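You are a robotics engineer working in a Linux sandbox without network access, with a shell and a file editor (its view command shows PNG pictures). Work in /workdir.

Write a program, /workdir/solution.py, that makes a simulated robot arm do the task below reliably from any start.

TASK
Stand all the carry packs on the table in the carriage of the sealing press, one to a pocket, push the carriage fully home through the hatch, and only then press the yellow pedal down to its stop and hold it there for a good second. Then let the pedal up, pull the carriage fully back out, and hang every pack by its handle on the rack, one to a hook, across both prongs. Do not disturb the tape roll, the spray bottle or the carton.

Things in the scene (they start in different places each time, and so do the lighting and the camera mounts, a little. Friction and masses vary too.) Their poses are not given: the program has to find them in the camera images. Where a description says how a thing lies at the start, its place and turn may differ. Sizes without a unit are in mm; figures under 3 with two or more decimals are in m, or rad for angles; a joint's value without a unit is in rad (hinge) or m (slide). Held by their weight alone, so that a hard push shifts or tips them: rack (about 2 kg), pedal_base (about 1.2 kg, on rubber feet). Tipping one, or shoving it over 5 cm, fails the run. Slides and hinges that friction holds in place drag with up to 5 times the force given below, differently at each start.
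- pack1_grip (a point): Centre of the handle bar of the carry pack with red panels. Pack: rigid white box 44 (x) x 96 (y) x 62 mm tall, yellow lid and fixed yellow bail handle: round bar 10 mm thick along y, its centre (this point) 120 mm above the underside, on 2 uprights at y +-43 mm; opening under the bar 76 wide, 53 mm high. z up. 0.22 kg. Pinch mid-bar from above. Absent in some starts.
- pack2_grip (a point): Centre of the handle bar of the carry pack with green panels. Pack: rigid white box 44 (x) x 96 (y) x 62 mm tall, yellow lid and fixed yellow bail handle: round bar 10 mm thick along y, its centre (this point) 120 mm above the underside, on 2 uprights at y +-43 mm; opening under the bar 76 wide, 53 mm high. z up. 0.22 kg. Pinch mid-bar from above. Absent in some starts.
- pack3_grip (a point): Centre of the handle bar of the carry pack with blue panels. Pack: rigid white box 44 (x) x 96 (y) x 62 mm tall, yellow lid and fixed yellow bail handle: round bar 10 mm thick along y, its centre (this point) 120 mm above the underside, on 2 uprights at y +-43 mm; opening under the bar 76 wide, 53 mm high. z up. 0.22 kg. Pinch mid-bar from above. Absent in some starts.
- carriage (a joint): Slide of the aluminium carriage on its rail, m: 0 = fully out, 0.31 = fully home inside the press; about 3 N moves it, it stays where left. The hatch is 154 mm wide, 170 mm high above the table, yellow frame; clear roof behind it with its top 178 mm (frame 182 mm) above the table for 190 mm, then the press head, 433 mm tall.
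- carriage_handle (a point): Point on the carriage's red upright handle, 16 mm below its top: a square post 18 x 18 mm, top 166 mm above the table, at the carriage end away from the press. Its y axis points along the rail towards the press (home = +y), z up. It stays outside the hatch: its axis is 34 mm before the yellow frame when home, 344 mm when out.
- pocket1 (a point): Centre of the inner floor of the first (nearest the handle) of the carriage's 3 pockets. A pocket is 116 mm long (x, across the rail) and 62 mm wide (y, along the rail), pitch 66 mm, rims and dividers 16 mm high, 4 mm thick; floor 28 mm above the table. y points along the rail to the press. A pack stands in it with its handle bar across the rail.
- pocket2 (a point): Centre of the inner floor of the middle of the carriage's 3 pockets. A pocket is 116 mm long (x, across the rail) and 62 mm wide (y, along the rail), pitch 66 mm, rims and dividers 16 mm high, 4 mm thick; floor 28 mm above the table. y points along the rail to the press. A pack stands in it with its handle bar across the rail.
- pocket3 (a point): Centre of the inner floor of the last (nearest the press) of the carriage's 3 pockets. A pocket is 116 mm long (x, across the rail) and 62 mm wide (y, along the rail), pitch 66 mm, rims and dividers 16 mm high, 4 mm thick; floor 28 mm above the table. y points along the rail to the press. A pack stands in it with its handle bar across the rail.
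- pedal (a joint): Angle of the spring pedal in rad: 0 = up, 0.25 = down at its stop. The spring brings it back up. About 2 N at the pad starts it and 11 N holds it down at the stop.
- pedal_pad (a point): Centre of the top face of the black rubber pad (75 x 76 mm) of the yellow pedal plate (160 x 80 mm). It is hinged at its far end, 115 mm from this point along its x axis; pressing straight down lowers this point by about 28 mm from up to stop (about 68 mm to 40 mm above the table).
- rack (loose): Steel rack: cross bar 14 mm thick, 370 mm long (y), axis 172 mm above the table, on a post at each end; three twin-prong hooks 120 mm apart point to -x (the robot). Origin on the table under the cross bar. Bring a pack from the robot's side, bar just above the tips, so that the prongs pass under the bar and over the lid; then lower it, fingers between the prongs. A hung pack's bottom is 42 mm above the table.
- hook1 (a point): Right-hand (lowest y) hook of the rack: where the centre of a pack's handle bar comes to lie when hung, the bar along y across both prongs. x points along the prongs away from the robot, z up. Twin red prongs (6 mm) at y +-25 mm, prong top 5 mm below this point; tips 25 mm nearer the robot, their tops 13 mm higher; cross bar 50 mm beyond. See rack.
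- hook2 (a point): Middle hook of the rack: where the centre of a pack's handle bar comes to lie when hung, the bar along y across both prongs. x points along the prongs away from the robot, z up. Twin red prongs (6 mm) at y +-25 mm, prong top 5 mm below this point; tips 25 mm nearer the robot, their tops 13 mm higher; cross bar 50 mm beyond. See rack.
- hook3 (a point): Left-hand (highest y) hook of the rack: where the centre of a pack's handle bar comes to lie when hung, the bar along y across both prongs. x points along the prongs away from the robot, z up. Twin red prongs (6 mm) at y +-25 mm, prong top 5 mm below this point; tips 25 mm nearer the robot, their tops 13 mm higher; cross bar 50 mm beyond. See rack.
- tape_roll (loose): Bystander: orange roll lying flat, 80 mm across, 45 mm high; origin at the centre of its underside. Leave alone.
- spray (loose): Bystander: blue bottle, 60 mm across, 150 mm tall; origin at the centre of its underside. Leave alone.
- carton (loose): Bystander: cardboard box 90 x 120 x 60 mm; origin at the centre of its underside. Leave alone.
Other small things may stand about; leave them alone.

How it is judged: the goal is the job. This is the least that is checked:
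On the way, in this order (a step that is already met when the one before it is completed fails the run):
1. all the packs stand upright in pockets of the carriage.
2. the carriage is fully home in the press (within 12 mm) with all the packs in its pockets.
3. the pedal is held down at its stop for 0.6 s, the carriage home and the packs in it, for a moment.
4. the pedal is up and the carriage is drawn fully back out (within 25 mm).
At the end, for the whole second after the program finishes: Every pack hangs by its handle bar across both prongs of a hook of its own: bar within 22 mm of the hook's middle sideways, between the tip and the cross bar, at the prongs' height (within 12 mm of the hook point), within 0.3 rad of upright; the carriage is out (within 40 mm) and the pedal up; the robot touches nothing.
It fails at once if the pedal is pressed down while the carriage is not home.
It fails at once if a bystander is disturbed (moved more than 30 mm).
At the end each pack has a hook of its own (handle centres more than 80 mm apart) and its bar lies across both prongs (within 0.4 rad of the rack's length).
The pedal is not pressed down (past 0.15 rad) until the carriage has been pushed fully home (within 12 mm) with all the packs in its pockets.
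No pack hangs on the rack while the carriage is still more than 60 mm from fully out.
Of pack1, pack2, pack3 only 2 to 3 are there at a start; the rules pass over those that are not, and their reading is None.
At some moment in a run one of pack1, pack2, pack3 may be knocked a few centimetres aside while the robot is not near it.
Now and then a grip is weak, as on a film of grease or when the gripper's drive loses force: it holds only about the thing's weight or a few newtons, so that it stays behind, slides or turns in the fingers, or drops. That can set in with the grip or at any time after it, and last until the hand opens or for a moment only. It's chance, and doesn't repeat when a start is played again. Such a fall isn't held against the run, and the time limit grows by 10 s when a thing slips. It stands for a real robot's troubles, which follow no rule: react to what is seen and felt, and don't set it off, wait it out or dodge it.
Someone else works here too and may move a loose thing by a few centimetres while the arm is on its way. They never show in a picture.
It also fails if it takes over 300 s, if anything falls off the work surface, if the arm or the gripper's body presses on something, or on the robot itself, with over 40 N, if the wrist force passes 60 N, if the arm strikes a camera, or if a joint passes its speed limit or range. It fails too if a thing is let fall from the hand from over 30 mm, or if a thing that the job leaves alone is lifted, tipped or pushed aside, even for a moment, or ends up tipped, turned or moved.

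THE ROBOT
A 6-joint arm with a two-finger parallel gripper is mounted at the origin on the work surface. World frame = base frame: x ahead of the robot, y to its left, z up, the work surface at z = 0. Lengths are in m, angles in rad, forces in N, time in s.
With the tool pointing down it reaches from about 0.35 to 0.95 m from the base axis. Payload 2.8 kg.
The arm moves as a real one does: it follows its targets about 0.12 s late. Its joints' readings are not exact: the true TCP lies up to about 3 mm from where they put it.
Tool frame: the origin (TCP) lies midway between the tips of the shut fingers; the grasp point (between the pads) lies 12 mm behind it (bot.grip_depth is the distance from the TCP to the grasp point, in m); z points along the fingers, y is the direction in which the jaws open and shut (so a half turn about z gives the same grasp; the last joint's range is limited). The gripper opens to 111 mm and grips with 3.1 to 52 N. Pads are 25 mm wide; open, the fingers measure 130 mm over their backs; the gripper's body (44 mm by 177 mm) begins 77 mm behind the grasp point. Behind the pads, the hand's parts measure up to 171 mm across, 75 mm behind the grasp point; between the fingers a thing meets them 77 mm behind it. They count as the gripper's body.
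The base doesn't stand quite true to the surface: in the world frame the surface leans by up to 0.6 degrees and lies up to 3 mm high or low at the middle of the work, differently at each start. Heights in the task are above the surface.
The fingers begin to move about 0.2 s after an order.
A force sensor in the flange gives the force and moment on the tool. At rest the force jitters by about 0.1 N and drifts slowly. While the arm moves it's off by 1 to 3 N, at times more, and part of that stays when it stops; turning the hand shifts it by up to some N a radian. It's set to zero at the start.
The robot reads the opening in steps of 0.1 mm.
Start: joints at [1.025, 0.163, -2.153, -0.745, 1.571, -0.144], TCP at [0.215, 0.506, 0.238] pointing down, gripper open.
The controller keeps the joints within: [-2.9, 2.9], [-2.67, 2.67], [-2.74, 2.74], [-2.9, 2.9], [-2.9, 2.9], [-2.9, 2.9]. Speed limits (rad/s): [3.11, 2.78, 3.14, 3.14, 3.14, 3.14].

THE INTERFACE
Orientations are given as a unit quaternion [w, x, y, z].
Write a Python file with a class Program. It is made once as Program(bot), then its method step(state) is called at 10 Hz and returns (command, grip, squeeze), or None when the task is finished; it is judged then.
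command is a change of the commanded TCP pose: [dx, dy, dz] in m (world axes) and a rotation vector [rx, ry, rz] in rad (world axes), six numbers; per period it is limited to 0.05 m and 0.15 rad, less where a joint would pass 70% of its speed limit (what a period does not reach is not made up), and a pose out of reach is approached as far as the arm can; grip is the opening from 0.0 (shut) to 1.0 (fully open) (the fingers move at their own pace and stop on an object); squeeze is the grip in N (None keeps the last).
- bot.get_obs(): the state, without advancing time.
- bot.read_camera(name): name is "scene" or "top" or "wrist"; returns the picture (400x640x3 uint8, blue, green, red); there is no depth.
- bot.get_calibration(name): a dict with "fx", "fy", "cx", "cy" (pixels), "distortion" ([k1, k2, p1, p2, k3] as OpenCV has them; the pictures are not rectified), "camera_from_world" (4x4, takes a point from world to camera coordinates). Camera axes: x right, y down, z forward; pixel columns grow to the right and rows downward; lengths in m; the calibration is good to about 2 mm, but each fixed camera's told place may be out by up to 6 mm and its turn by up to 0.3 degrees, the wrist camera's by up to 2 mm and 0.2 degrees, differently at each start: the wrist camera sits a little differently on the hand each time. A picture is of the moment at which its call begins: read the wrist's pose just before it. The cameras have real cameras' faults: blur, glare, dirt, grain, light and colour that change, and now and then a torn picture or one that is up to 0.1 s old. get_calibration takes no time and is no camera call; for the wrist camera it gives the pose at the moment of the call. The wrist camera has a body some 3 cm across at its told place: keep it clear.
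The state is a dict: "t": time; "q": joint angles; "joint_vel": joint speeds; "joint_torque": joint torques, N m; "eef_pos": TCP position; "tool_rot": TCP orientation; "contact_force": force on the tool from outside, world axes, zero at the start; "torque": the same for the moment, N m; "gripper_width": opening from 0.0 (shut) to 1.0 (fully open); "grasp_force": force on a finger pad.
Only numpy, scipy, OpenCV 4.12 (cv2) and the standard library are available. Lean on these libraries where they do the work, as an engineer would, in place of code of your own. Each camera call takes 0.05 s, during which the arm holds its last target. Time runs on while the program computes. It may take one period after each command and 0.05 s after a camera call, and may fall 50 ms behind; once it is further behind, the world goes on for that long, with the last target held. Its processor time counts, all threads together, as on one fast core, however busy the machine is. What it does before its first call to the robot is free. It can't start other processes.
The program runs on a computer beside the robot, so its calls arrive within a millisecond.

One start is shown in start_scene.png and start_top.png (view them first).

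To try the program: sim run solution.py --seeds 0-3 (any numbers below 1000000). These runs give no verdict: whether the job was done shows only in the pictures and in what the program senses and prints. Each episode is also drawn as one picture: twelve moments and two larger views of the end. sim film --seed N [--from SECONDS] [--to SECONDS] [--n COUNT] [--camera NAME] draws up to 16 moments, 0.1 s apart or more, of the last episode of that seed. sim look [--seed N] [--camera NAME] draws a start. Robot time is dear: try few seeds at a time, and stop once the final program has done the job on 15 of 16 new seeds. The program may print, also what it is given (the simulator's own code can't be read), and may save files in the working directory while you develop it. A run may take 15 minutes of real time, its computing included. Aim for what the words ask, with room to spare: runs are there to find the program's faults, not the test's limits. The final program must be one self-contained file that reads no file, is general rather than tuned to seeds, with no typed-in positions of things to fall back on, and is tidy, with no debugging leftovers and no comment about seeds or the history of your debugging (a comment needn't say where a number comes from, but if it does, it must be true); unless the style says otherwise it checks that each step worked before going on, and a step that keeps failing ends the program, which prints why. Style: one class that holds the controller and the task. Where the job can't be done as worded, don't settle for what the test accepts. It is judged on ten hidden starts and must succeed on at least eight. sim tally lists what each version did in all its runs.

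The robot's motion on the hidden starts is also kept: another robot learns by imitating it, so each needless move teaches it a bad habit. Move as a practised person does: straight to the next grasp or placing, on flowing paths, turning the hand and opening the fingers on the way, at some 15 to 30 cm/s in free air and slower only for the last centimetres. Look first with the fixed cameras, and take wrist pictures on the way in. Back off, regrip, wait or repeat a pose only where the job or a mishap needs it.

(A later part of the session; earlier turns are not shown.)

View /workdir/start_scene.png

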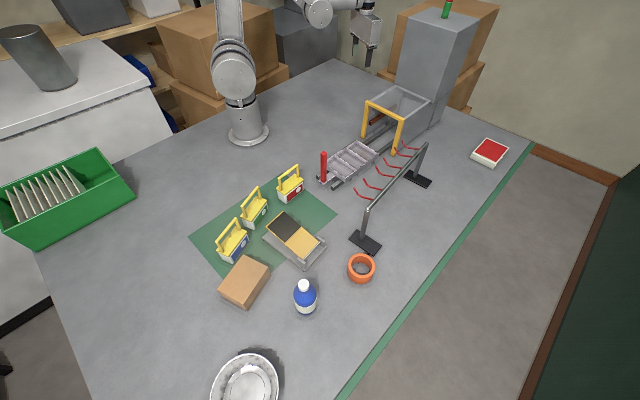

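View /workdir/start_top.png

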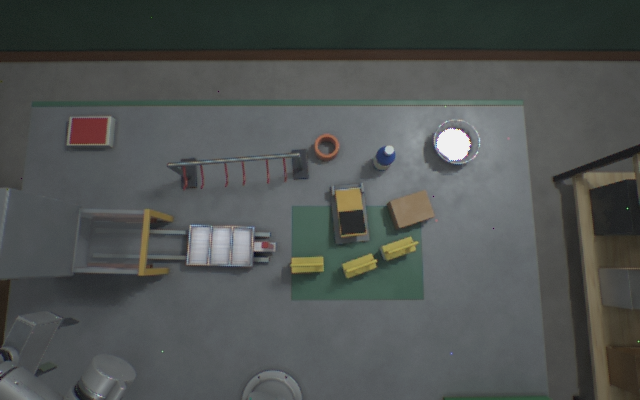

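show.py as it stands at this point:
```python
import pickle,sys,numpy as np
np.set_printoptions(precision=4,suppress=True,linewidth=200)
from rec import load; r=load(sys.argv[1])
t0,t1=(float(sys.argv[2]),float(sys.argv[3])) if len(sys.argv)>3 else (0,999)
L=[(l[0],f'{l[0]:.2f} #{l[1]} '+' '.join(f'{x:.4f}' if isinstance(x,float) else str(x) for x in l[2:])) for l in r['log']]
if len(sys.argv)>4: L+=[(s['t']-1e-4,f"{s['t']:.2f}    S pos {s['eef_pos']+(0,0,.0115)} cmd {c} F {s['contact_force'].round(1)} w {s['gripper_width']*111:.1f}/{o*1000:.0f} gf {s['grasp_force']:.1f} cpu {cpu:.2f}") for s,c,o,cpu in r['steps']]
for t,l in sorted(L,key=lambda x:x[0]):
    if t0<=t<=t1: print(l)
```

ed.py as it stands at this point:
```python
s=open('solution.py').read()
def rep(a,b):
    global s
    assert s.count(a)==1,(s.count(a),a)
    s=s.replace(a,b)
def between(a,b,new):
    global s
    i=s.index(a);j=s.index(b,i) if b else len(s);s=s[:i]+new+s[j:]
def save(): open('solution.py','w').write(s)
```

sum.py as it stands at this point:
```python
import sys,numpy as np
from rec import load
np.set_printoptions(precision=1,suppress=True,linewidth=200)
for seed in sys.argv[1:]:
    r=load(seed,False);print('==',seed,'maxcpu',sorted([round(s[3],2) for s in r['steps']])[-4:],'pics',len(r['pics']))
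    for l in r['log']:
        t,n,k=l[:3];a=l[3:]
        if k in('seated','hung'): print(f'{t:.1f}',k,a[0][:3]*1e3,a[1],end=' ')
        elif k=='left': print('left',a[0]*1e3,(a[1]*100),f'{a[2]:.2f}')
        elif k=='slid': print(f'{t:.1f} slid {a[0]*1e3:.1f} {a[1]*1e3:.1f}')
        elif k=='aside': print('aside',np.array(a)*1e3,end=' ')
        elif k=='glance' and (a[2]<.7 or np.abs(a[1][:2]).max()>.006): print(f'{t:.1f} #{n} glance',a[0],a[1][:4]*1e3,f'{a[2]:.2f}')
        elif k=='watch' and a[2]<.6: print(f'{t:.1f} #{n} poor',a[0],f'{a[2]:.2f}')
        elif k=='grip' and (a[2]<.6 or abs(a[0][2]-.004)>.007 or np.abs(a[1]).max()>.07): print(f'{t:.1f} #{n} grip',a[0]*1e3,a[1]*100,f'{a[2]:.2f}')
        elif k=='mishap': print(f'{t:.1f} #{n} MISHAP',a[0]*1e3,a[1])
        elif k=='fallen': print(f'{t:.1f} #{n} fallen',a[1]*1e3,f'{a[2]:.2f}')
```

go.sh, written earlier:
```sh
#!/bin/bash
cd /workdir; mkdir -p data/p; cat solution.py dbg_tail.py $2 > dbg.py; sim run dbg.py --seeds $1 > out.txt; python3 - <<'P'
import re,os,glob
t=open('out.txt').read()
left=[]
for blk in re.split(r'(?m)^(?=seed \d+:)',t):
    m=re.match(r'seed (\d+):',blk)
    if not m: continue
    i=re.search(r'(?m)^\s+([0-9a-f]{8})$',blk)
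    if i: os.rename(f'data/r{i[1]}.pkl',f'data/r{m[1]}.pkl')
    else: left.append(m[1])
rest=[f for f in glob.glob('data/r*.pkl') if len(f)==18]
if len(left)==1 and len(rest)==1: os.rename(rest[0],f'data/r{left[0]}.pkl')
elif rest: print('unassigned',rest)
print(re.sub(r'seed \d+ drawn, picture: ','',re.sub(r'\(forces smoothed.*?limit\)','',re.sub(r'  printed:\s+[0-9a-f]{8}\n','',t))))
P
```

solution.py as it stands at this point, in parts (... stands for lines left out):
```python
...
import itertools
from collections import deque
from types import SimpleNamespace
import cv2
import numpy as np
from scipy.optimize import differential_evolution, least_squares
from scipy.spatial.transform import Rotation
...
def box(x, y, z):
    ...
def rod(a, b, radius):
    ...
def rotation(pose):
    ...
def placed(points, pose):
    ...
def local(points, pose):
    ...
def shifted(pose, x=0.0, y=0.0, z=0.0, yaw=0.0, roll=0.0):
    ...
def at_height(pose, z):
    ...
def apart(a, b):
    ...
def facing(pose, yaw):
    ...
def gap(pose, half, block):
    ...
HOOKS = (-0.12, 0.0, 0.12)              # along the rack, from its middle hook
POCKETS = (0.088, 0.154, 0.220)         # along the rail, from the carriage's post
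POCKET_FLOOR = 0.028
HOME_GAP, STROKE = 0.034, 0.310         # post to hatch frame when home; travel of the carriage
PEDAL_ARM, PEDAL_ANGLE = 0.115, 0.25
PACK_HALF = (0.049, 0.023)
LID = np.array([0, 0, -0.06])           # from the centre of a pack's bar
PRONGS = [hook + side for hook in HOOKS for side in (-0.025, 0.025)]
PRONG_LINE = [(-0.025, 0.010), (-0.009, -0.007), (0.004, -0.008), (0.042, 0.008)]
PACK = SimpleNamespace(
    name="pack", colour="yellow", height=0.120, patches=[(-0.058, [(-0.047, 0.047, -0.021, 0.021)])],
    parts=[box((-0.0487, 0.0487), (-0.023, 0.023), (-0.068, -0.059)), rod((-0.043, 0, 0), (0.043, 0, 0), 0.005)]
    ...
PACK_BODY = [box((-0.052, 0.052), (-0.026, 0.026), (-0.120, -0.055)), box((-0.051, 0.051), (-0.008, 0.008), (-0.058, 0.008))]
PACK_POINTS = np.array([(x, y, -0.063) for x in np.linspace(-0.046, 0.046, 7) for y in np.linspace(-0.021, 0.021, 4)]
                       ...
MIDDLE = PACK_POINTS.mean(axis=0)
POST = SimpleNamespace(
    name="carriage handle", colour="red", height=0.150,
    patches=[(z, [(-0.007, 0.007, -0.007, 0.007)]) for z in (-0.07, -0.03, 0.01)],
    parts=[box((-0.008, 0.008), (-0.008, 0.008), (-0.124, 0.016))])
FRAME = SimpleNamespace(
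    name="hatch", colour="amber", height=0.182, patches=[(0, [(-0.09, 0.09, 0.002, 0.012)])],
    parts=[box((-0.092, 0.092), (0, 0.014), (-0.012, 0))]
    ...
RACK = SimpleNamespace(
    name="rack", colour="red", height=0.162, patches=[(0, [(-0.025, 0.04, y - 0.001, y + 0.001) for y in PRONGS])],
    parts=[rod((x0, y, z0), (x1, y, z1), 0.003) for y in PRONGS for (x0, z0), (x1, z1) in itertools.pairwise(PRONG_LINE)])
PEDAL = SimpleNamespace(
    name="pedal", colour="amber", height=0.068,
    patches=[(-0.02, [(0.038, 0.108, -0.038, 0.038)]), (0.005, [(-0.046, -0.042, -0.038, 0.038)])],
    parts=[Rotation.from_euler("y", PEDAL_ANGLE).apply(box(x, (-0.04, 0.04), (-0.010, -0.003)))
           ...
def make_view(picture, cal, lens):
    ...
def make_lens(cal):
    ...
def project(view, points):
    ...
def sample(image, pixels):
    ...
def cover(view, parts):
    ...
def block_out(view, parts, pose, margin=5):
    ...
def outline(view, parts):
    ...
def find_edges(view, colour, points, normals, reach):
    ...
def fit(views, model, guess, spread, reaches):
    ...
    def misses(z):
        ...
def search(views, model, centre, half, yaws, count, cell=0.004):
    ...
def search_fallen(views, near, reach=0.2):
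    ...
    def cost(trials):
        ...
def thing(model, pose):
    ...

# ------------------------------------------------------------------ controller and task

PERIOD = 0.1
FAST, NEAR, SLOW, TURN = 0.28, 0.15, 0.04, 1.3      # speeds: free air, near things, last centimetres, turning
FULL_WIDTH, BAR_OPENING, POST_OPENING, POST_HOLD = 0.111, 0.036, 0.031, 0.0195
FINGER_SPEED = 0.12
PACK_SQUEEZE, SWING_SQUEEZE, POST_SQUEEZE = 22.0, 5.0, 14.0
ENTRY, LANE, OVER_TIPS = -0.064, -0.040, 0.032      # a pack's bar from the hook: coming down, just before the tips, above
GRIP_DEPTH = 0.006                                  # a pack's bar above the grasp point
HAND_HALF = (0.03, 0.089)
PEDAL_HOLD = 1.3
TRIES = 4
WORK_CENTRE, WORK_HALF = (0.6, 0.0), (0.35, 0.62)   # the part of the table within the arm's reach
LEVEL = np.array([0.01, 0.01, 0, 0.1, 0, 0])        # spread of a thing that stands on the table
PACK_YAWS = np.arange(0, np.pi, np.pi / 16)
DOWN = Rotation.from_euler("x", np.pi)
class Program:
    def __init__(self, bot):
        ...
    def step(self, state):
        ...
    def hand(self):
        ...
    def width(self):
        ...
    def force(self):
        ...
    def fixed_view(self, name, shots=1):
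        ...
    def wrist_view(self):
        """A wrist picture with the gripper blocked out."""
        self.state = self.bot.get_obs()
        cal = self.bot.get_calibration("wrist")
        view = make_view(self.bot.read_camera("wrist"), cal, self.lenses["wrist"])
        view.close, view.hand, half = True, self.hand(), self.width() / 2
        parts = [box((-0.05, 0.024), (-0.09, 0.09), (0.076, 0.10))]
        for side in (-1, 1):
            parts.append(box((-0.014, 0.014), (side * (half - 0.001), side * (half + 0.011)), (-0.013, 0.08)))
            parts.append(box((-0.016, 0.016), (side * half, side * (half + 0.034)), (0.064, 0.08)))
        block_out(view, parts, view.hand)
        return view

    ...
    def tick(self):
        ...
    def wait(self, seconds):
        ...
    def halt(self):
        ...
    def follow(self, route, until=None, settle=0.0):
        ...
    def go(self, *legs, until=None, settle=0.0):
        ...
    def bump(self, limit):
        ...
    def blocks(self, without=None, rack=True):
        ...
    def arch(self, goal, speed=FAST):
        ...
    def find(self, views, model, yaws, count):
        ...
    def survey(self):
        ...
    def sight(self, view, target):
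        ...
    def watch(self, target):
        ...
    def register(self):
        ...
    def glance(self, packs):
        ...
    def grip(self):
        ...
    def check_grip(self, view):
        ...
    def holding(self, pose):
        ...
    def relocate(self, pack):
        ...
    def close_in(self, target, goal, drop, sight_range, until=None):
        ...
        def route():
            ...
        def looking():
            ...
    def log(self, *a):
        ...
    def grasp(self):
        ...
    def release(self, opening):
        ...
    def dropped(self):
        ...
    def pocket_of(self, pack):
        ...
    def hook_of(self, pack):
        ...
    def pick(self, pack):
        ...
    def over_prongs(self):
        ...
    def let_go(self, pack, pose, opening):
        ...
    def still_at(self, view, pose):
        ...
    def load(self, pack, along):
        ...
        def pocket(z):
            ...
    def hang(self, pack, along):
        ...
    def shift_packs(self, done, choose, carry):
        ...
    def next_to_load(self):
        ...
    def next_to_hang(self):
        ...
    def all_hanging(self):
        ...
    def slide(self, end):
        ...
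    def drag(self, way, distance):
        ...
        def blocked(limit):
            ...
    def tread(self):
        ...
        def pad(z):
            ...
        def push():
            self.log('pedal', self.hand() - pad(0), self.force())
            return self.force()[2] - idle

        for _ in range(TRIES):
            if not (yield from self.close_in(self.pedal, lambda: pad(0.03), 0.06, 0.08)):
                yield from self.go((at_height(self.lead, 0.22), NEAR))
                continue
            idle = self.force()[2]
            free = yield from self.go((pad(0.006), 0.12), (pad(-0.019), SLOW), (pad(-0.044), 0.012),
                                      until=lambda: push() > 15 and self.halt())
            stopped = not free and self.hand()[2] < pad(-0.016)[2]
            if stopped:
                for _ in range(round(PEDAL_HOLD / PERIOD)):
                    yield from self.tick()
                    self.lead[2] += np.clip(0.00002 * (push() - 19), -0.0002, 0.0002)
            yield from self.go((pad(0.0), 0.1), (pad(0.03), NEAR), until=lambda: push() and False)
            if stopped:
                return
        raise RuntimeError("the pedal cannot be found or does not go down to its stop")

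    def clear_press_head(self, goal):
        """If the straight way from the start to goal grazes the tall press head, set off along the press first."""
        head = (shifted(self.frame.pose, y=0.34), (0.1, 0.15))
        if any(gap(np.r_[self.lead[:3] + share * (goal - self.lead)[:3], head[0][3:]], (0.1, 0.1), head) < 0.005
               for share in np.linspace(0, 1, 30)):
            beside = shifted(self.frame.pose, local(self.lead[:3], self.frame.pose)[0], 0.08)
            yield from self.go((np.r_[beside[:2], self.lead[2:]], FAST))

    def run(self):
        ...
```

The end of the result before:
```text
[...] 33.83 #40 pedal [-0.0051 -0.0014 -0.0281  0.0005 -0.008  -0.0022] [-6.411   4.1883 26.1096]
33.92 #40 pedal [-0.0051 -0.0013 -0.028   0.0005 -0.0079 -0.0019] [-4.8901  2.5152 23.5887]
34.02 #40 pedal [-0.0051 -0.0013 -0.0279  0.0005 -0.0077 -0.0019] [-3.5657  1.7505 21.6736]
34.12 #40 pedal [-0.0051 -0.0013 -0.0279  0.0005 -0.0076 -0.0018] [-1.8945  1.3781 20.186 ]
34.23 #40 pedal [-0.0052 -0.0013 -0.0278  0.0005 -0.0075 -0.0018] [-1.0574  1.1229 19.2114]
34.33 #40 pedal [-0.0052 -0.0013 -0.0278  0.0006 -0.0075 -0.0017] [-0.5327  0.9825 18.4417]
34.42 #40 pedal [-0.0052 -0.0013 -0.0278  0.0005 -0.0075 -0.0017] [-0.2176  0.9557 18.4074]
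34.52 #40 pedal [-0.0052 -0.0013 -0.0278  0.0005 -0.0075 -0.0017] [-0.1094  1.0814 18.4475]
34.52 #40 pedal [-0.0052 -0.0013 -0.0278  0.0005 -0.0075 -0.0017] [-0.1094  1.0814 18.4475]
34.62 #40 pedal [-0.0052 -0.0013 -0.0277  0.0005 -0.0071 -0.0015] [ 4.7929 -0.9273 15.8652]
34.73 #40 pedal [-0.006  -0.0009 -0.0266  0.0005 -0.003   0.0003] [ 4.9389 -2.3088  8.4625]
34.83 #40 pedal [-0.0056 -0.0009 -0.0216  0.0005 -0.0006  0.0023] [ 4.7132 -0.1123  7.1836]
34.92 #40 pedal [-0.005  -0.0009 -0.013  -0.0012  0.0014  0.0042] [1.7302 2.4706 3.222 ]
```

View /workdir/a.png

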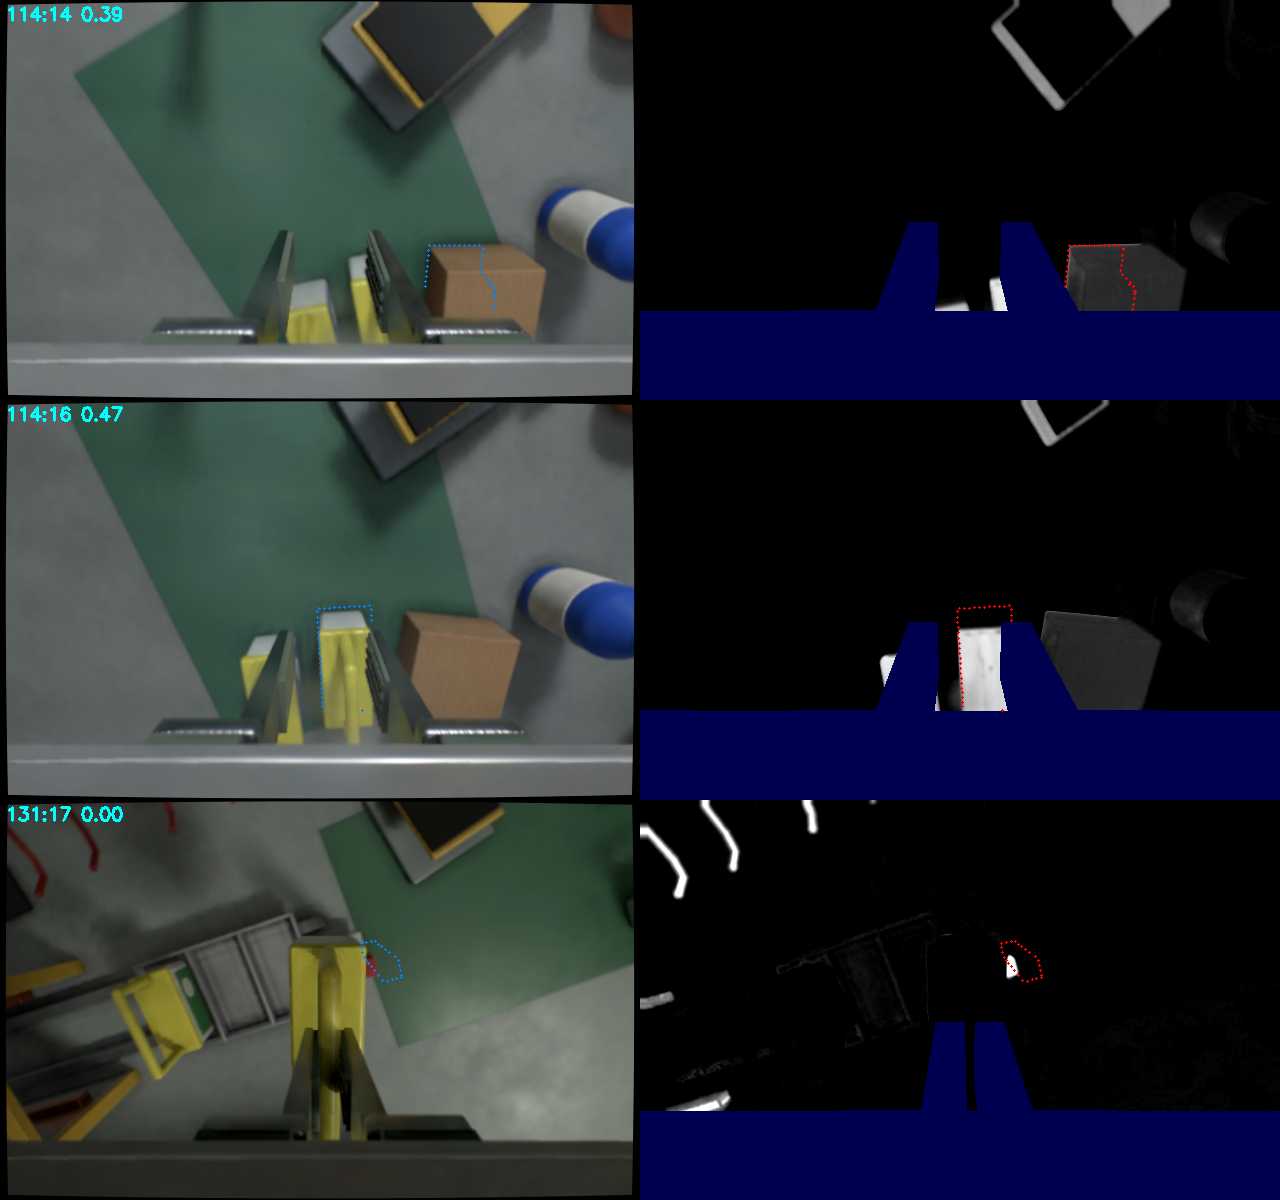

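```bash
cd /workdir; python3 show.py 103 24 27.2 s | cut -c1-165;  python3 show.py 103 37.5 40 s | grep -v slide| cut -c1-165; python3 show.py 114 29.5 30.9 s | cut -c1-165
```

```text
24.09    S pos [0.4627 0.0696 0.1452] cmd [0.4672 0.0613 0.1828 0.064  0.     0.    ] F [-1.8 -2.5 -2. ] w 35.1/46 gf 0.0 cpu 0.10
24.09 #32 left [ 0.0002  0.     -0.0036] [ 0.0085  0.0109 -0.004 ] 0.9863
24.14 #33 watch carriage handle [ 0.4726 -0.0177  0.15    0.064   0.      0.    ] 0.9481
24.29    S pos [0.4648 0.0696 0.166 ] cmd [0.4683 0.0449 0.195  0.064  0.     0.    ] F [-2.1 -2.  -0.9] w 36.0/46 gf 0.0 cpu 0.05
24.29 #34 watch carriage handle [ 0.4723 -0.0182  0.15    0.064   0.      0.    ] 0.9701
24.44    S pos [0.4648 0.0647 0.1806] cmd [0.4699 0.02   0.2068 0.064  0.     0.    ] F [-2.3 -1.9 -0.1] w 38.6/46 gf 0.0 cpu 0.00
24.54    S pos [0.4655 0.0514 0.1905] cmd [ 0.4713 -0.0013  0.2133  0.064   0.      0.    ] F [-2.2 -0.9 -1.1] w 44.9/46 gf 0.0 cpu 0.04
24.54 #35 watch carriage handle [ 0.4721 -0.0184  0.15    0.064   0.      0.    ] 0.9808
24.69    S pos [0.4688 0.0239 0.2063] cmd [ 0.4721 -0.014   0.2137  0.064   0.      0.    ] F [-2.1 -1.   0.1] w 46.0/46 gf 0.0 cpu 0.00
24.79    S pos [0.4699 0.0071 0.2109] cmd [ 0.4723 -0.0182  0.2104  0.064   0.      0.    ] F [-3.  -2.3  0.3] w 46.0/46 gf 0.0 cpu 0.05
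24.79 #36 watch carriage handle [ 0.471  -0.0333  0.15    0.064   0.      0.    ] 1.0000
24.94    S pos [ 0.4711 -0.0103  0.2129] cmd [ 0.4723 -0.0182  0.208   0.064   0.      0.    ] F [-1.5 -2.   0.1] w 46.0/46 gf 0.0 cpu 0.06
24.94 #37 watch carriage handle [ 0.4715 -0.0206  0.15    0.064   0.      0.    ] 0.9211
25.09    S pos [ 0.471  -0.0157  0.2114] cmd [ 0.4722 -0.0182  0.2047  0.064   0.      0.    ] F [-2.5 -1.7 -0. ] w 46.0/46 gf 0.0 cpu 0.00
25.19    S pos [ 0.473  -0.0169  0.2104] cmd [ 0.4722 -0.0183  0.1983  0.064   0.      0.    ] F [-2.5 -1.5 -0.3] w 46.0/46 gf 0.0 cpu 0.00
25.29    S pos [ 0.4754 -0.0178  0.2084] cmd [ 0.4721 -0.0183  0.1899  0.064   0.      0.    ] F [-2.2 -1.8  0.5] w 46.0/46 gf 0.0 cpu 0.00
25.39    S pos [ 0.475  -0.0181  0.202 ] cmd [ 0.4721 -0.0184  0.1828  0.064   0.      0.    ] F [-2.6 -1.6  0.6] w 46.0/46 gf 0.0 cpu 0.00
25.49    S pos [ 0.474  -0.0181  0.1929] cmd [ 0.4721 -0.0184  0.1751  0.064   0.      0.    ] F [-1.8 -1.6  0.5] w 46.0/46 gf 0.0 cpu 0.00
25.59    S pos [ 0.4737 -0.0181  0.1846] cmd [ 0.4721 -0.0184  0.1653  0.064   0.      0.    ] F [-1.4 -1.   0.2] w 46.0/46 gf 0.0 cpu 0.00
25.69    S pos [ 0.4739 -0.0182  0.1772] cmd [ 0.4721 -0.0184  0.1564  0.064   0.      0.    ] F [-1.6 -2.2 -0.1] w 46.0/46 gf 0.0 cpu 0.00
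25.79    S pos [ 0.4741 -0.0182  0.1684] cmd [ 0.4721 -0.0184  0.1512  0.064   0.      0.    ] F [-2.3 -1.7  1. ] w 46.0/20 gf 0.0 cpu 0.00
25.89    S pos [ 0.4736 -0.0181  0.1588] cmd [ 0.4721 -0.0184  0.15    0.064   0.      0.    ] F [-1.5 -1.6 -0.4] w 46.0/20 gf 0.0 cpu 0.00
25.99    S pos [ 0.4727 -0.0179  0.1517] cmd [ 0.4721 -0.0184  0.15    0.064   0.      0.    ] F [-2.2 -0.9 -0.5] w 46.0/20 gf 0.0 cpu 0.00
26.09    S pos [ 0.4723 -0.0178  0.1496] cmd [ 0.4721 -0.0184  0.15    0.064   0.      0.    ] F [-2.3 -1.6 -0.1] w 38.5/20 gf 0.0 cpu 0.00
26.19    S pos [ 0.4725 -0.0179  0.1499] cmd [ 0.4716 -0.0117  0.15    0.064   0.      0.    ] F [-2.1 -1.6  0.5] w 26.6/20 gf 0.0 cpu 0.00
26.19 #37 slide [ 0.0005  0.0005 -0.0001] [0. 0. 0.] 0.0266 0.0000
26.29    S pos [ 0.4724 -0.0185  0.1499] cmd [0.4708 0.0016 0.15   0.064  0.     0.    ] F [  4.9 -11.1  -8.4] w 20.5/20 gf 5.2 cpu 0.00
26.29 #37 slide [ 0.0003 -0.0002 -0.0001] [ 6.3583 -9.9585 -8.8544] 0.0205 5.1595
26.39    S pos [ 0.4723 -0.0167  0.15  ] cmd [0.4695 0.0215 0.15   0.064  0.     0.    ] F [  6.6 -14.   -8.3] w 19.7/20 gf 5.9 cpu 0.00
26.39 #37 slide [ 0.0004  0.0017 -0.    ] [  7.8218 -12.9311  -8.7274] 0.0197 5.9144
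26.49    S pos [ 0.4718 -0.0063  0.1498] cmd [0.4682 0.0415 0.15   0.064  0.     0.    ] F [ -4.8 -15.2   8.9] w 19.6/20 gf 6.0 cpu 0.00
26.49 #37 slide [ 0.0006  0.0122 -0.0002] [ -3.5826 -13.4068   8.476 ] 0.0196 6.0332
26.59    S pos [0.4709 0.0117 0.1495] cmd [0.467  0.0615 0.15   0.064  0.     0.    ] F [ -5.4 -13.7  10.9] w 19.6/20 gf 5.7 cpu 0.00
26.59 #37 slide [ 0.0008  0.0302 -0.0005] [ -4.1501 -11.9024  10.4155] 0.0196 5.7235
26.69    S pos [0.4698 0.032  0.1493] cmd [0.4657 0.0814 0.15   0.064  0.     0.    ] F [ -6.2 -11.9  10. ] w 19.6/20 gf 5.6 cpu 0.00
26.69 #37 slide [ 0.001   0.0505 -0.0007] [ -4.7855 -10.0433   9.4916] 0.0196 5.5745
26.79    S pos [0.4681 0.0522 0.1494] cmd [0.4644 0.1014 0.15   0.064  0.     0.    ] F [  9.3 -12.4   1.1] w 19.6/20 gf 5.6 cpu 0.00
26.79 #37 slide [ 0.0006  0.0708 -0.0006] [ 10.6065 -11.4698   0.6027] 0.0196 5.5566
26.89    S pos [0.4656 0.0723 0.1495] cmd [0.4631 0.1213 0.15   0.064  0.     0.    ] F [ 10.3 -12.1  -4.9] w 19.6/20 gf 5.4 cpu 0.00
26.89 #37 slide [-0.0006  0.091  -0.0005] [ 11.6653 -11.2908  -5.4033] 0.0196 5.4451
26.99    S pos [0.4637 0.0922 0.1504] cmd [0.4618 0.1413 0.15   0.064  0.     0.    ] F [  2.7 -13.  -10.2] w 19.6/20 gf 5.5 cpu 0.00
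26.99 #37 slide [-0.0013  0.1109  0.0004] [  4.0541 -11.6673 -10.7193] 0.0196 5.5208
27.09    S pos [0.4623 0.112  0.1507] cmd [0.4606 0.1613 0.15   0.064  0.     0.    ] F [  2.3 -12.9 -11.1] w 19.6/20 gf 5.5 cpu 0.00
27.09 #37 slide [-0.0014  0.1308  0.0007] [  3.6636 -11.5861 -11.5891] 0.0196 5.5231
27.19    S pos [0.4612 0.1319 0.1507] cmd [0.4593 0.1812 0.15   0.064  0.     0.    ] F [ -5.9 -13.9  -1.2] w 19.6/20 gf 5.6 cpu 0.00
27.19 #37 slide [-0.0013  0.1507  0.0007] [ -4.5905 -12.0367  -1.6762] 0.0196 5.5562
37.59    S pos [0.4723 0.1611 0.1979] cmd [0.4616 0.2221 0.2156 0.0598 0.     0.    ] F [-2.  -3.6  0.2] w 31.0/31 gf 0.0 cpu 0.05
37.59 #42 watch carriage handle [0.4546 0.2537 0.15   0.064  0.     0.    ] 1.0000
37.74    S pos [0.4658 0.1933 0.2051] cmd [0.4573 0.2416 0.216  0.0623 0.     0.    ] F [-1.6 -3.4  0.1] w 31.0/31 gf 0.0 cpu 0.04
37.74 #43 watch carriage handle [0.4544 0.2542 0.15   0.064  0.     0.    ] 1.0000
37.89    S pos [0.4607 0.2192 0.2103] cmd [0.455  0.2522 0.2135 0.0637 0.     0.    ] F [-1.8 -2.9  0.2] w 31.0/31 gf 0.0 cpu 0.00
37.99    S pos [0.4583 0.2354 0.2145] cmd [0.4545 0.2539 0.209  0.064  0.     0.    ] F [-1.9 -2.  -0.2] w 31.0/31 gf 0.0 cpu 0.05
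37.99 #44 watch carriage handle [0.4519 0.2674 0.15   0.064  0.     0.    ] 1.0000
38.14    S pos [0.4547 0.2504 0.2134] cmd [0.4545 0.2539 0.208  0.064  0.     0.    ] F [-2.2 -2.  -0.4] w 31.0/31 gf 0.0 cpu 0.04
38.14 #45 watch carriage handle [0.4545 0.2546 0.15   0.064  0.     0.    ] 1.0000
38.29    S pos [0.4537 0.2529 0.2079] cmd [0.4545 0.254  0.2047 0.064  0.     0.    ] F [-1.7 -2.4 -0.5] w 31.0/31 gf 0.0 cpu 0.00
38.39    S pos [0.4548 0.2536 0.2077] cmd [0.4545 0.2541 0.1983 0.064  0.     0.    ] F [-2.5 -1.5 -0.4] w 31.0/31 gf 0.0 cpu 0.00
38.49    S pos [0.4571 0.2547 0.2078] cmd [0.4545 0.2542 0.1899 0.064  0.     0.    ] F [-2.5 -2.3 -0.1] w 31.0/31 gf 0.0 cpu 0.00
38.59    S pos [0.458  0.2553 0.2029] cmd [0.4545 0.2542 0.1828 0.064  0.     0.    ] F [-1.6 -2.3 -0.2] w 31.0/31 gf 0.0 cpu 0.00
38.69    S pos [0.4563 0.2549 0.1929] cmd [0.4545 0.2542 0.1751 0.064  0.     0.    ] F [-2.2 -2.  -0.5] w 31.0/31 gf 0.0 cpu 0.00
38.79    S pos [0.4552 0.2547 0.1835] cmd [0.4545 0.2542 0.1653 0.064  0.     0.    ] F [-3.  -1.2  0.6] w 31.0/31 gf 0.0 cpu 0.00
38.89    S pos [0.4552 0.2547 0.1759] cmd [0.4545 0.2542 0.1564 0.064  0.     0.    ] F [-2.4 -2.1  0.2] w 31.0/31 gf 0.0 cpu 0.00
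38.99    S pos [0.4553 0.2548 0.1673] cmd [0.4545 0.2542 0.1512 0.064  0.     0.    ] F [-1.3 -1.8 -0.5] w 31.0/20 gf 0.0 cpu 0.00
39.09    S pos [0.4549 0.2546 0.1578] cmd [0.4545 0.2542 0.15   0.064  0.     0.    ] F [-1.9 -2.   0.8] w 31.0/20 gf 0.0 cpu 0.00
39.19    S pos [0.4542 0.2544 0.1509] cmd [0.4545 0.2542 0.15   0.064  0.     0.    ] F [-1.5 -1.3 -0.3] w 31.0/20 gf 0.0 cpu 0.00
39.29    S pos [0.4543 0.2544 0.1492] cmd [0.4549 0.2475 0.15   0.064  0.     0.    ] F [-0.8 -1.4  0. ] w 23.5/20 gf 0.0 cpu 0.00
39.39    S pos [0.4544 0.2546 0.1496] cmd [0.4558 0.2342 0.15   0.064  0.     0.    ] F [ 4.9  7.2 -4.3] w 20.0/20 gf 4.0 cpu 0.00
39.49    S pos [0.4544 0.2525 0.1496] cmd [0.4571 0.2143 0.15   0.064  0.     0.    ] F [ 4.9 11.9  3.1] w 19.7/20 gf 6.0 cpu 0.00
39.59    S pos [0.4551 0.2417 0.1495] cmd [0.4583 0.1943 0.15   0.064  0.     0.    ] F [ 4.  10.7  6.1] w 19.6/20 gf 6.0 cpu 0.00
39.69    S pos [0.4563 0.2234 0.1495] cmd [0.4596 0.1744 0.15   0.064  0.     0.    ] F [4.2 9.8 4.5] w 19.6/20 gf 5.6 cpu 0.00
39.79    S pos [0.4575 0.2032 0.1495] cmd [0.4609 0.1544 0.15   0.064  0.     0.    ] F [1.9 8.9 5.5] w 19.6/20 gf 5.5 cpu 0.00
39.89    S pos [0.4588 0.183  0.1494] cmd [0.4622 0.1344 0.15   0.064  0.     0.    ] F [-2.4  9.5  8.4] w 19.6/20 gf 5.5 cpu 0.00
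39.99    S pos [0.46   0.1633 0.1494] cmd [0.4634 0.1145 0.15   0.064  0.     0.    ] F [-5.6  9.4 11. ] w 19.6/20 gf 5.6 cpu 0.00
29.55    S pos [0.4718 0.2691 0.1496] cmd [0.4718 0.2821 0.15   0.0013 0.     0.    ] F [ -3.2 -12.7  -5.6] w 19.6/20 gf 4.8 cpu 0.00
29.55 #40 slide [-0.      0.2714 -0.0004] [ -1.2964 -10.3706  -5.398 ] 0.0196 4.8061
29.65    S pos [0.4719 0.2718 0.1496] cmd [0.4718 0.2849 0.15   0.0013 0.     0.    ] F [ -4.  -12.5  -4.7] w 19.6/20 gf 4.8 cpu 0.00
29.65 #40 slide [ 0.      0.2741 -0.0004] [ -2.097  -10.1722  -4.4687] 0.0196 4.8012
29.75    S pos [0.4719 0.2746 0.1496] cmd [0.4718 0.2877 0.15   0.0013 0.     0.    ] F [ -5.2 -12.3  -3.9] w 19.6/20 gf 4.8 cpu 0.00
29.75 #40 slide [ 0.      0.2769 -0.0004] [-3.2672 -9.979  -3.7128] 0.0196 4.7969
29.85    S pos [0.4719 0.2774 0.1495] cmd [0.4718 0.2905 0.15   0.0013 0.     0.    ] F [ -4.8 -12.   -4.5] w 19.6/20 gf 4.8 cpu 0.00
29.85 #40 slide [ 0.0001  0.2797 -0.0005] [-2.9096 -9.7339 -4.2709] 0.0196 4.7964
29.95    S pos [0.4719 0.2802 0.1495] cmd [0.4718 0.2933 0.15   0.0013 0.     0.    ] F [ -4.3 -12.6  -4.3] w 19.6/20 gf 4.8 cpu 0.00
29.95 #40 slide [ 0.0001  0.2825 -0.0005] [ -2.4257 -10.3077  -4.1393] 0.0196 4.7957
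30.05    S pos [0.4719 0.283  0.1495] cmd [0.4718 0.2961 0.15   0.0013 0.     0.    ] F [ -5.  -12.1  -3.5] w 19.6/20 gf 4.8 cpu 0.00
30.05 #40 slide [ 0.0001  0.2853 -0.0005] [-3.0375 -9.7943 -3.3384] 0.0196 4.7961
30.15    S pos [0.472  0.2858 0.1495] cmd [0.4718 0.2989 0.15   0.0013 0.     0.    ] F [ -6.8 -11.5  -2.7] w 19.6/20 gf 6.3 cpu 0.00
30.15 #40 slide [ 0.0001  0.288  -0.0005] [-4.8951 -9.2449 -2.5129] 0.0196 6.3335
30.25    S pos [0.4721 0.2866 0.1494] cmd [0.472  0.2867 0.1494 0.0013 0.     0.    ] F [-18.6 -30.7  14.4] w 21.3/31 gf 14.0 cpu 0.00
30.25 #40 slide [ 0.0002  0.2889 -0.0006] [-16.7164 -28.4421  14.5583] 0.0213 13.9627
30.25 #40 slid 0.2872 0.2823
30.35    S pos [0.4721 0.2877 0.1493] cmd [0.472  0.2867 0.1494 0.0013 0.     0.    ] F [-19.5 -30.5  17.4] w 23.6/31 gf 13.9 cpu 0.00
30.45    S pos [0.4725 0.2861 0.1489] cmd [0.472  0.2867 0.1494 0.0013 0.     0.    ] F [-4.  -8.8  5. ] w 20.6/31 gf 3.0 cpu 0.00
30.55    S pos [0.4728 0.2863 0.1491] cmd [0.472  0.2867 0.156  0.0013 0.     0.    ] F [-1.8 -2.4 -0.4] w 27.8/31 gf 0.0 cpu 0.00
30.65    S pos [0.4727 0.2863 0.1493] cmd [0.472  0.2867 0.1694 0.0013 0.     0.    ] F [-2.1 -2.4 -1. ] w 30.5/31 gf 0.0 cpu 0.00
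30.75    S pos [0.4709 0.2857 0.1523] cmd [0.472  0.2867 0.1894 0.0013 0.     0.    ] F [-2.  -1.8 -0.8] w 31.0/31 gf 0.0 cpu 0.00
30.85    S pos [0.4682 0.2846 0.1624] cmd [0.472  0.2867 0.2029 0.0013 0.     0.    ] F [-2.5 -2.8 -2.4] w 31.0/31 gf 0.0 cpu 0.00
```

```bash
cd /workdir; python3 - <<'E'
from ed import *
rep("(-0.09, 0.09), (0.076, 0.10))","(-0.09, 0.09), (0.084, 0.10))")
rep("side * (half + 0.034)), (0.064, 0.08))","side * (half + 0.034)), (0.068, 0.09))")
rep("22.0, 5.0, 14.0","22.0, 5.0, 13.0")
rep('''            yield from self.go((pad(0.0), 0.1), (pad(0.03), NEAR), until=lambda: push() and False)
            if stopped:
                return
''','''            yield from self.go((pad(0), 0.1), (pad(0.06), FAST))
            if stopped:
                return (yield from self.check_pedal_up())
''')
rep("    def clear_press_head(",'''    def check_pedal_up(self):
        for _ in range(2 * TRIES):
            for look, reaches in ((self.wrist_view, (12, 4)), (lambda: self.fixed_view("scene"), (5, 3))):
                quality = fit([look()], PEDAL, self.pedal.pose, LEVEL, reaches)[1]
                self.log('up', quality)
                if quality > 0.6:
                    return
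                yield from self.tick()
        raise RuntimeError("the pedal does not come back up")

    def clear_press_head(''')
save()
E
cat > inject.py <<'E'

_Dbg = Program
class Program(_Dbg):
    def __init__(self, bot):
        super().__init__(bot); self.rng = np.random.default_rng(int(self.id, 16)); self.was = None; self.due = None; self.open_until = -1; self.seen = set()
    def step(self, state):
        r = super().step(state)
        if r is None: return r
        t = state['t']
        if self.held is not None and self.was is None:
            key = (id(self.held), self.rack.sure or len(self.pedal.sightings) > 0)
            if key not in self.seen and self.rng.random() < 0.6: self.due = t + self.rng.uniform(0.3, 3.0)
            self.seen.add(key)
        if self.held is None: self.due = None
        self.was = self.held
        if self.due and t >= self.due:
            self.due = None; self.open_until = t + 0.15; print('inject', round(t, 1), self.hand().round(3))
        if t < self.open_until: r = (r[0], 0.016 / FULL_WIDTH, r[2])
        return r
E
./go.sh 5,7,8,9 inject.py; python3 sum.py 5 7 8 9 | grep -v '^left'
```

```text
seed 5: stopped at 54.31 s: the arm or the gripper's body pressed on something with over 40 N (gripper body/arm wrist3 on rack_c0) (54.31 s, 0.76 s of it while the program computed)
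  peaks : {'wrist_N': 39.03, 'joint_speed': 0.61}
    inject 6.4 [0.43  0.182 0.266 0.23  0.001 0.001]
    inject 51.4 [ 0.459  0.094  0.259  0.258 -0.001 -0.   ]
seed 7: stopped at 28.05 s: the force at the wrist passed 60 N (28.05 s, 0.72 s of it while the program computed)
  peaks : {'wrist_N': 61.62, 'joint_speed': 0.52}
    inject 5.0 [ 0.465 -0.121  0.152  1.407 -0.005  0.012]
    inject 18.5 [ 0.445  0.163  0.194 -0.05  -0.005  0.002]
    inject 27.3 [ 0.441  0.098  0.239 -0.054 -0.01   0.001]
seed 8: ran (11.49 s, 1.34 s of it while the program computed)
  peaks : {'wrist_N': 3.73, 'joint_speed': 0.49}; upsets: ['pack1 was moved 16 mm at 3.3 s']
    inject 6.6 [ 0.425  0.017  0.307  0.734 -0.002 -0.   ]
    Stopped at 9.8 s: a pack is lost and the cameras do not show where it lies
seed 9: stopped at 15.71 s: the force at the wrist passed 60 N (15.71 s, 0.29 s of it while the program computed)
  peaks : {'wrist_N': 62.71, 'joint_speed': 0.5}; upsets: ['pack1 was moved 22 mm at 3.2 s']
    inject 15.1 [ 0.461  0.118  0.225  0.035 -0.001 -0.001]
/workdir/pics/film_89_5.png
/workdir/pics/film_89_7.png
/workdir/pics/film_89_8.png
/workdir/pics/film_89_9.png
4 run

== 5 maxcpu [0.1, 0.48, 0.5, 0.65] pics 64
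6.9 #11 grip [  7.4  10.5 -70.1] [ 0.1  0.8 11.9] 0.97
6.9 #11 MISHAP [439.9 241.2 220.6 -34.5  -7.    4. ] 0.0033131939437635186
7.5 #13 fallen [451.6 246.7 150.5 -33.6  39.2   9.7] 0.96
15.0 seated [0.7 0.3 3.1] [-0.7 -2.  15.6] left [2.2 0.3 1.5] [-0.   1.6  1.1] 1.00
23.1 seated [ 0.4 -0.2  2.8] [-1.9 -4.7 15.3] left [ 2.5 -0.   2.4] [0.7 0.4 0.8] 1.00
28.0 slid 307.7 309.7
40.7 slid -310.6 -309.9
aside [ 0.  39.2 39.2 63.2] 47.2 hung [1.  0.5 1.4] [ 3.3 -5.6 -2.3] left [ 0.6 -0.9 -3. ] [-0.6  2.6 -3.4] 0.95
aside [ 0.  65.4 65.4 89.4] 51.9 #56 grip [  0.  -23.4   4.7] [  0.   0. -40.] 0.00
52.0 #57 grip [ -0.  -23.4   4.7] [  0.   0. -40.] 0.00
52.0 #57 MISHAP [ 520.8   63.   269.5 1002.7    3.6    7.5] 0.0004321557317952415
52.6 #59 fallen [ 673.7   39.    20.3 1579.4   37.8 1566.1] 0.94
== 7 maxcpu [0.11, 0.13, 0.53, 0.56] pics 40
5.6 #6 MISHAP [ 462.3  -38.5  294.9 1060.9   -2.5   -3.1] 0.0011524152847873109
6.1 #8 fallen [ 473.9  -91.6  119.3 1222.7  -35.9   -3.8] 0.98
10.0 #13 poor carriage handle 0.00
12.1 seated [0.9 0.2 3.2] [-3.7 -6.6 14.5] left [2.3 0.6 2.4] [0.3 1.5 1. ] 1.00
19.0 seated [ 1.8 -1.6 15. ] [-8.9 -9.  30.3] 19.4 #29 grip [ 1.1 -0.2 -8.8] [ 0.3 -0.4 -0.5] 1.00
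19.5 #30 grip [ 1.2 -0.2 -9.3] [ 0.3 -0.4 -0.6] 1.00
19.8 #31 grip [ 1.2 -0.2 -9. ] [ 0.3  0.1 -0.6] 1.00
20.9 seated [2.2 0.7 4.5] [-6.2 -6.2 21.8] left [2.  1.1 6.2] [ 0.4 -2.5  1. ] 1.00
27.8 seated [ 0.7 -0.2 34.2] [-0.3 -4.   1.1] == 8 maxcpu [0.36, 0.38, 0.62, 0.7] pics 19
6.8 #10 poor carriage handle 0.00
7.0 #11 grip [6.5 1.8 0.1] [-4.1 -7.6  2.1] 0.45
7.2 #12 grip [ -0.1 -19.    3.3] [ 25.1   8.5 -32.4] 0.20
7.3 #12 MISHAP [426.4 155.2 280.1 300.9  -9.2   0.5] 0.0004321557317952415
7.8 #14 fallen [ 256.9 -122.2  106.3  403.9 -827.2   76.6] 0.49
8.9 #16 fallen [ 326.2  -49.7  163.8 -785.6  790.9 -395.4] 0.28
9.8 #18 fallen [  303.7   -81.3    88.7 -1182.5   217.3 -1565.5] 0.45
== 9 maxcpu [0.07, 0.07, 0.08, 0.65] pics 24
8.5 seated [0.1 0.3 2.5] [-3.8 -3.1 -2.1] left [ 1.1  0.8 -2.7] [-0.1  2.  -0.1] 1.00
15.7 seated [ 3.5 -2.3 22.2] [-37.8  -8.4  71.7]
```

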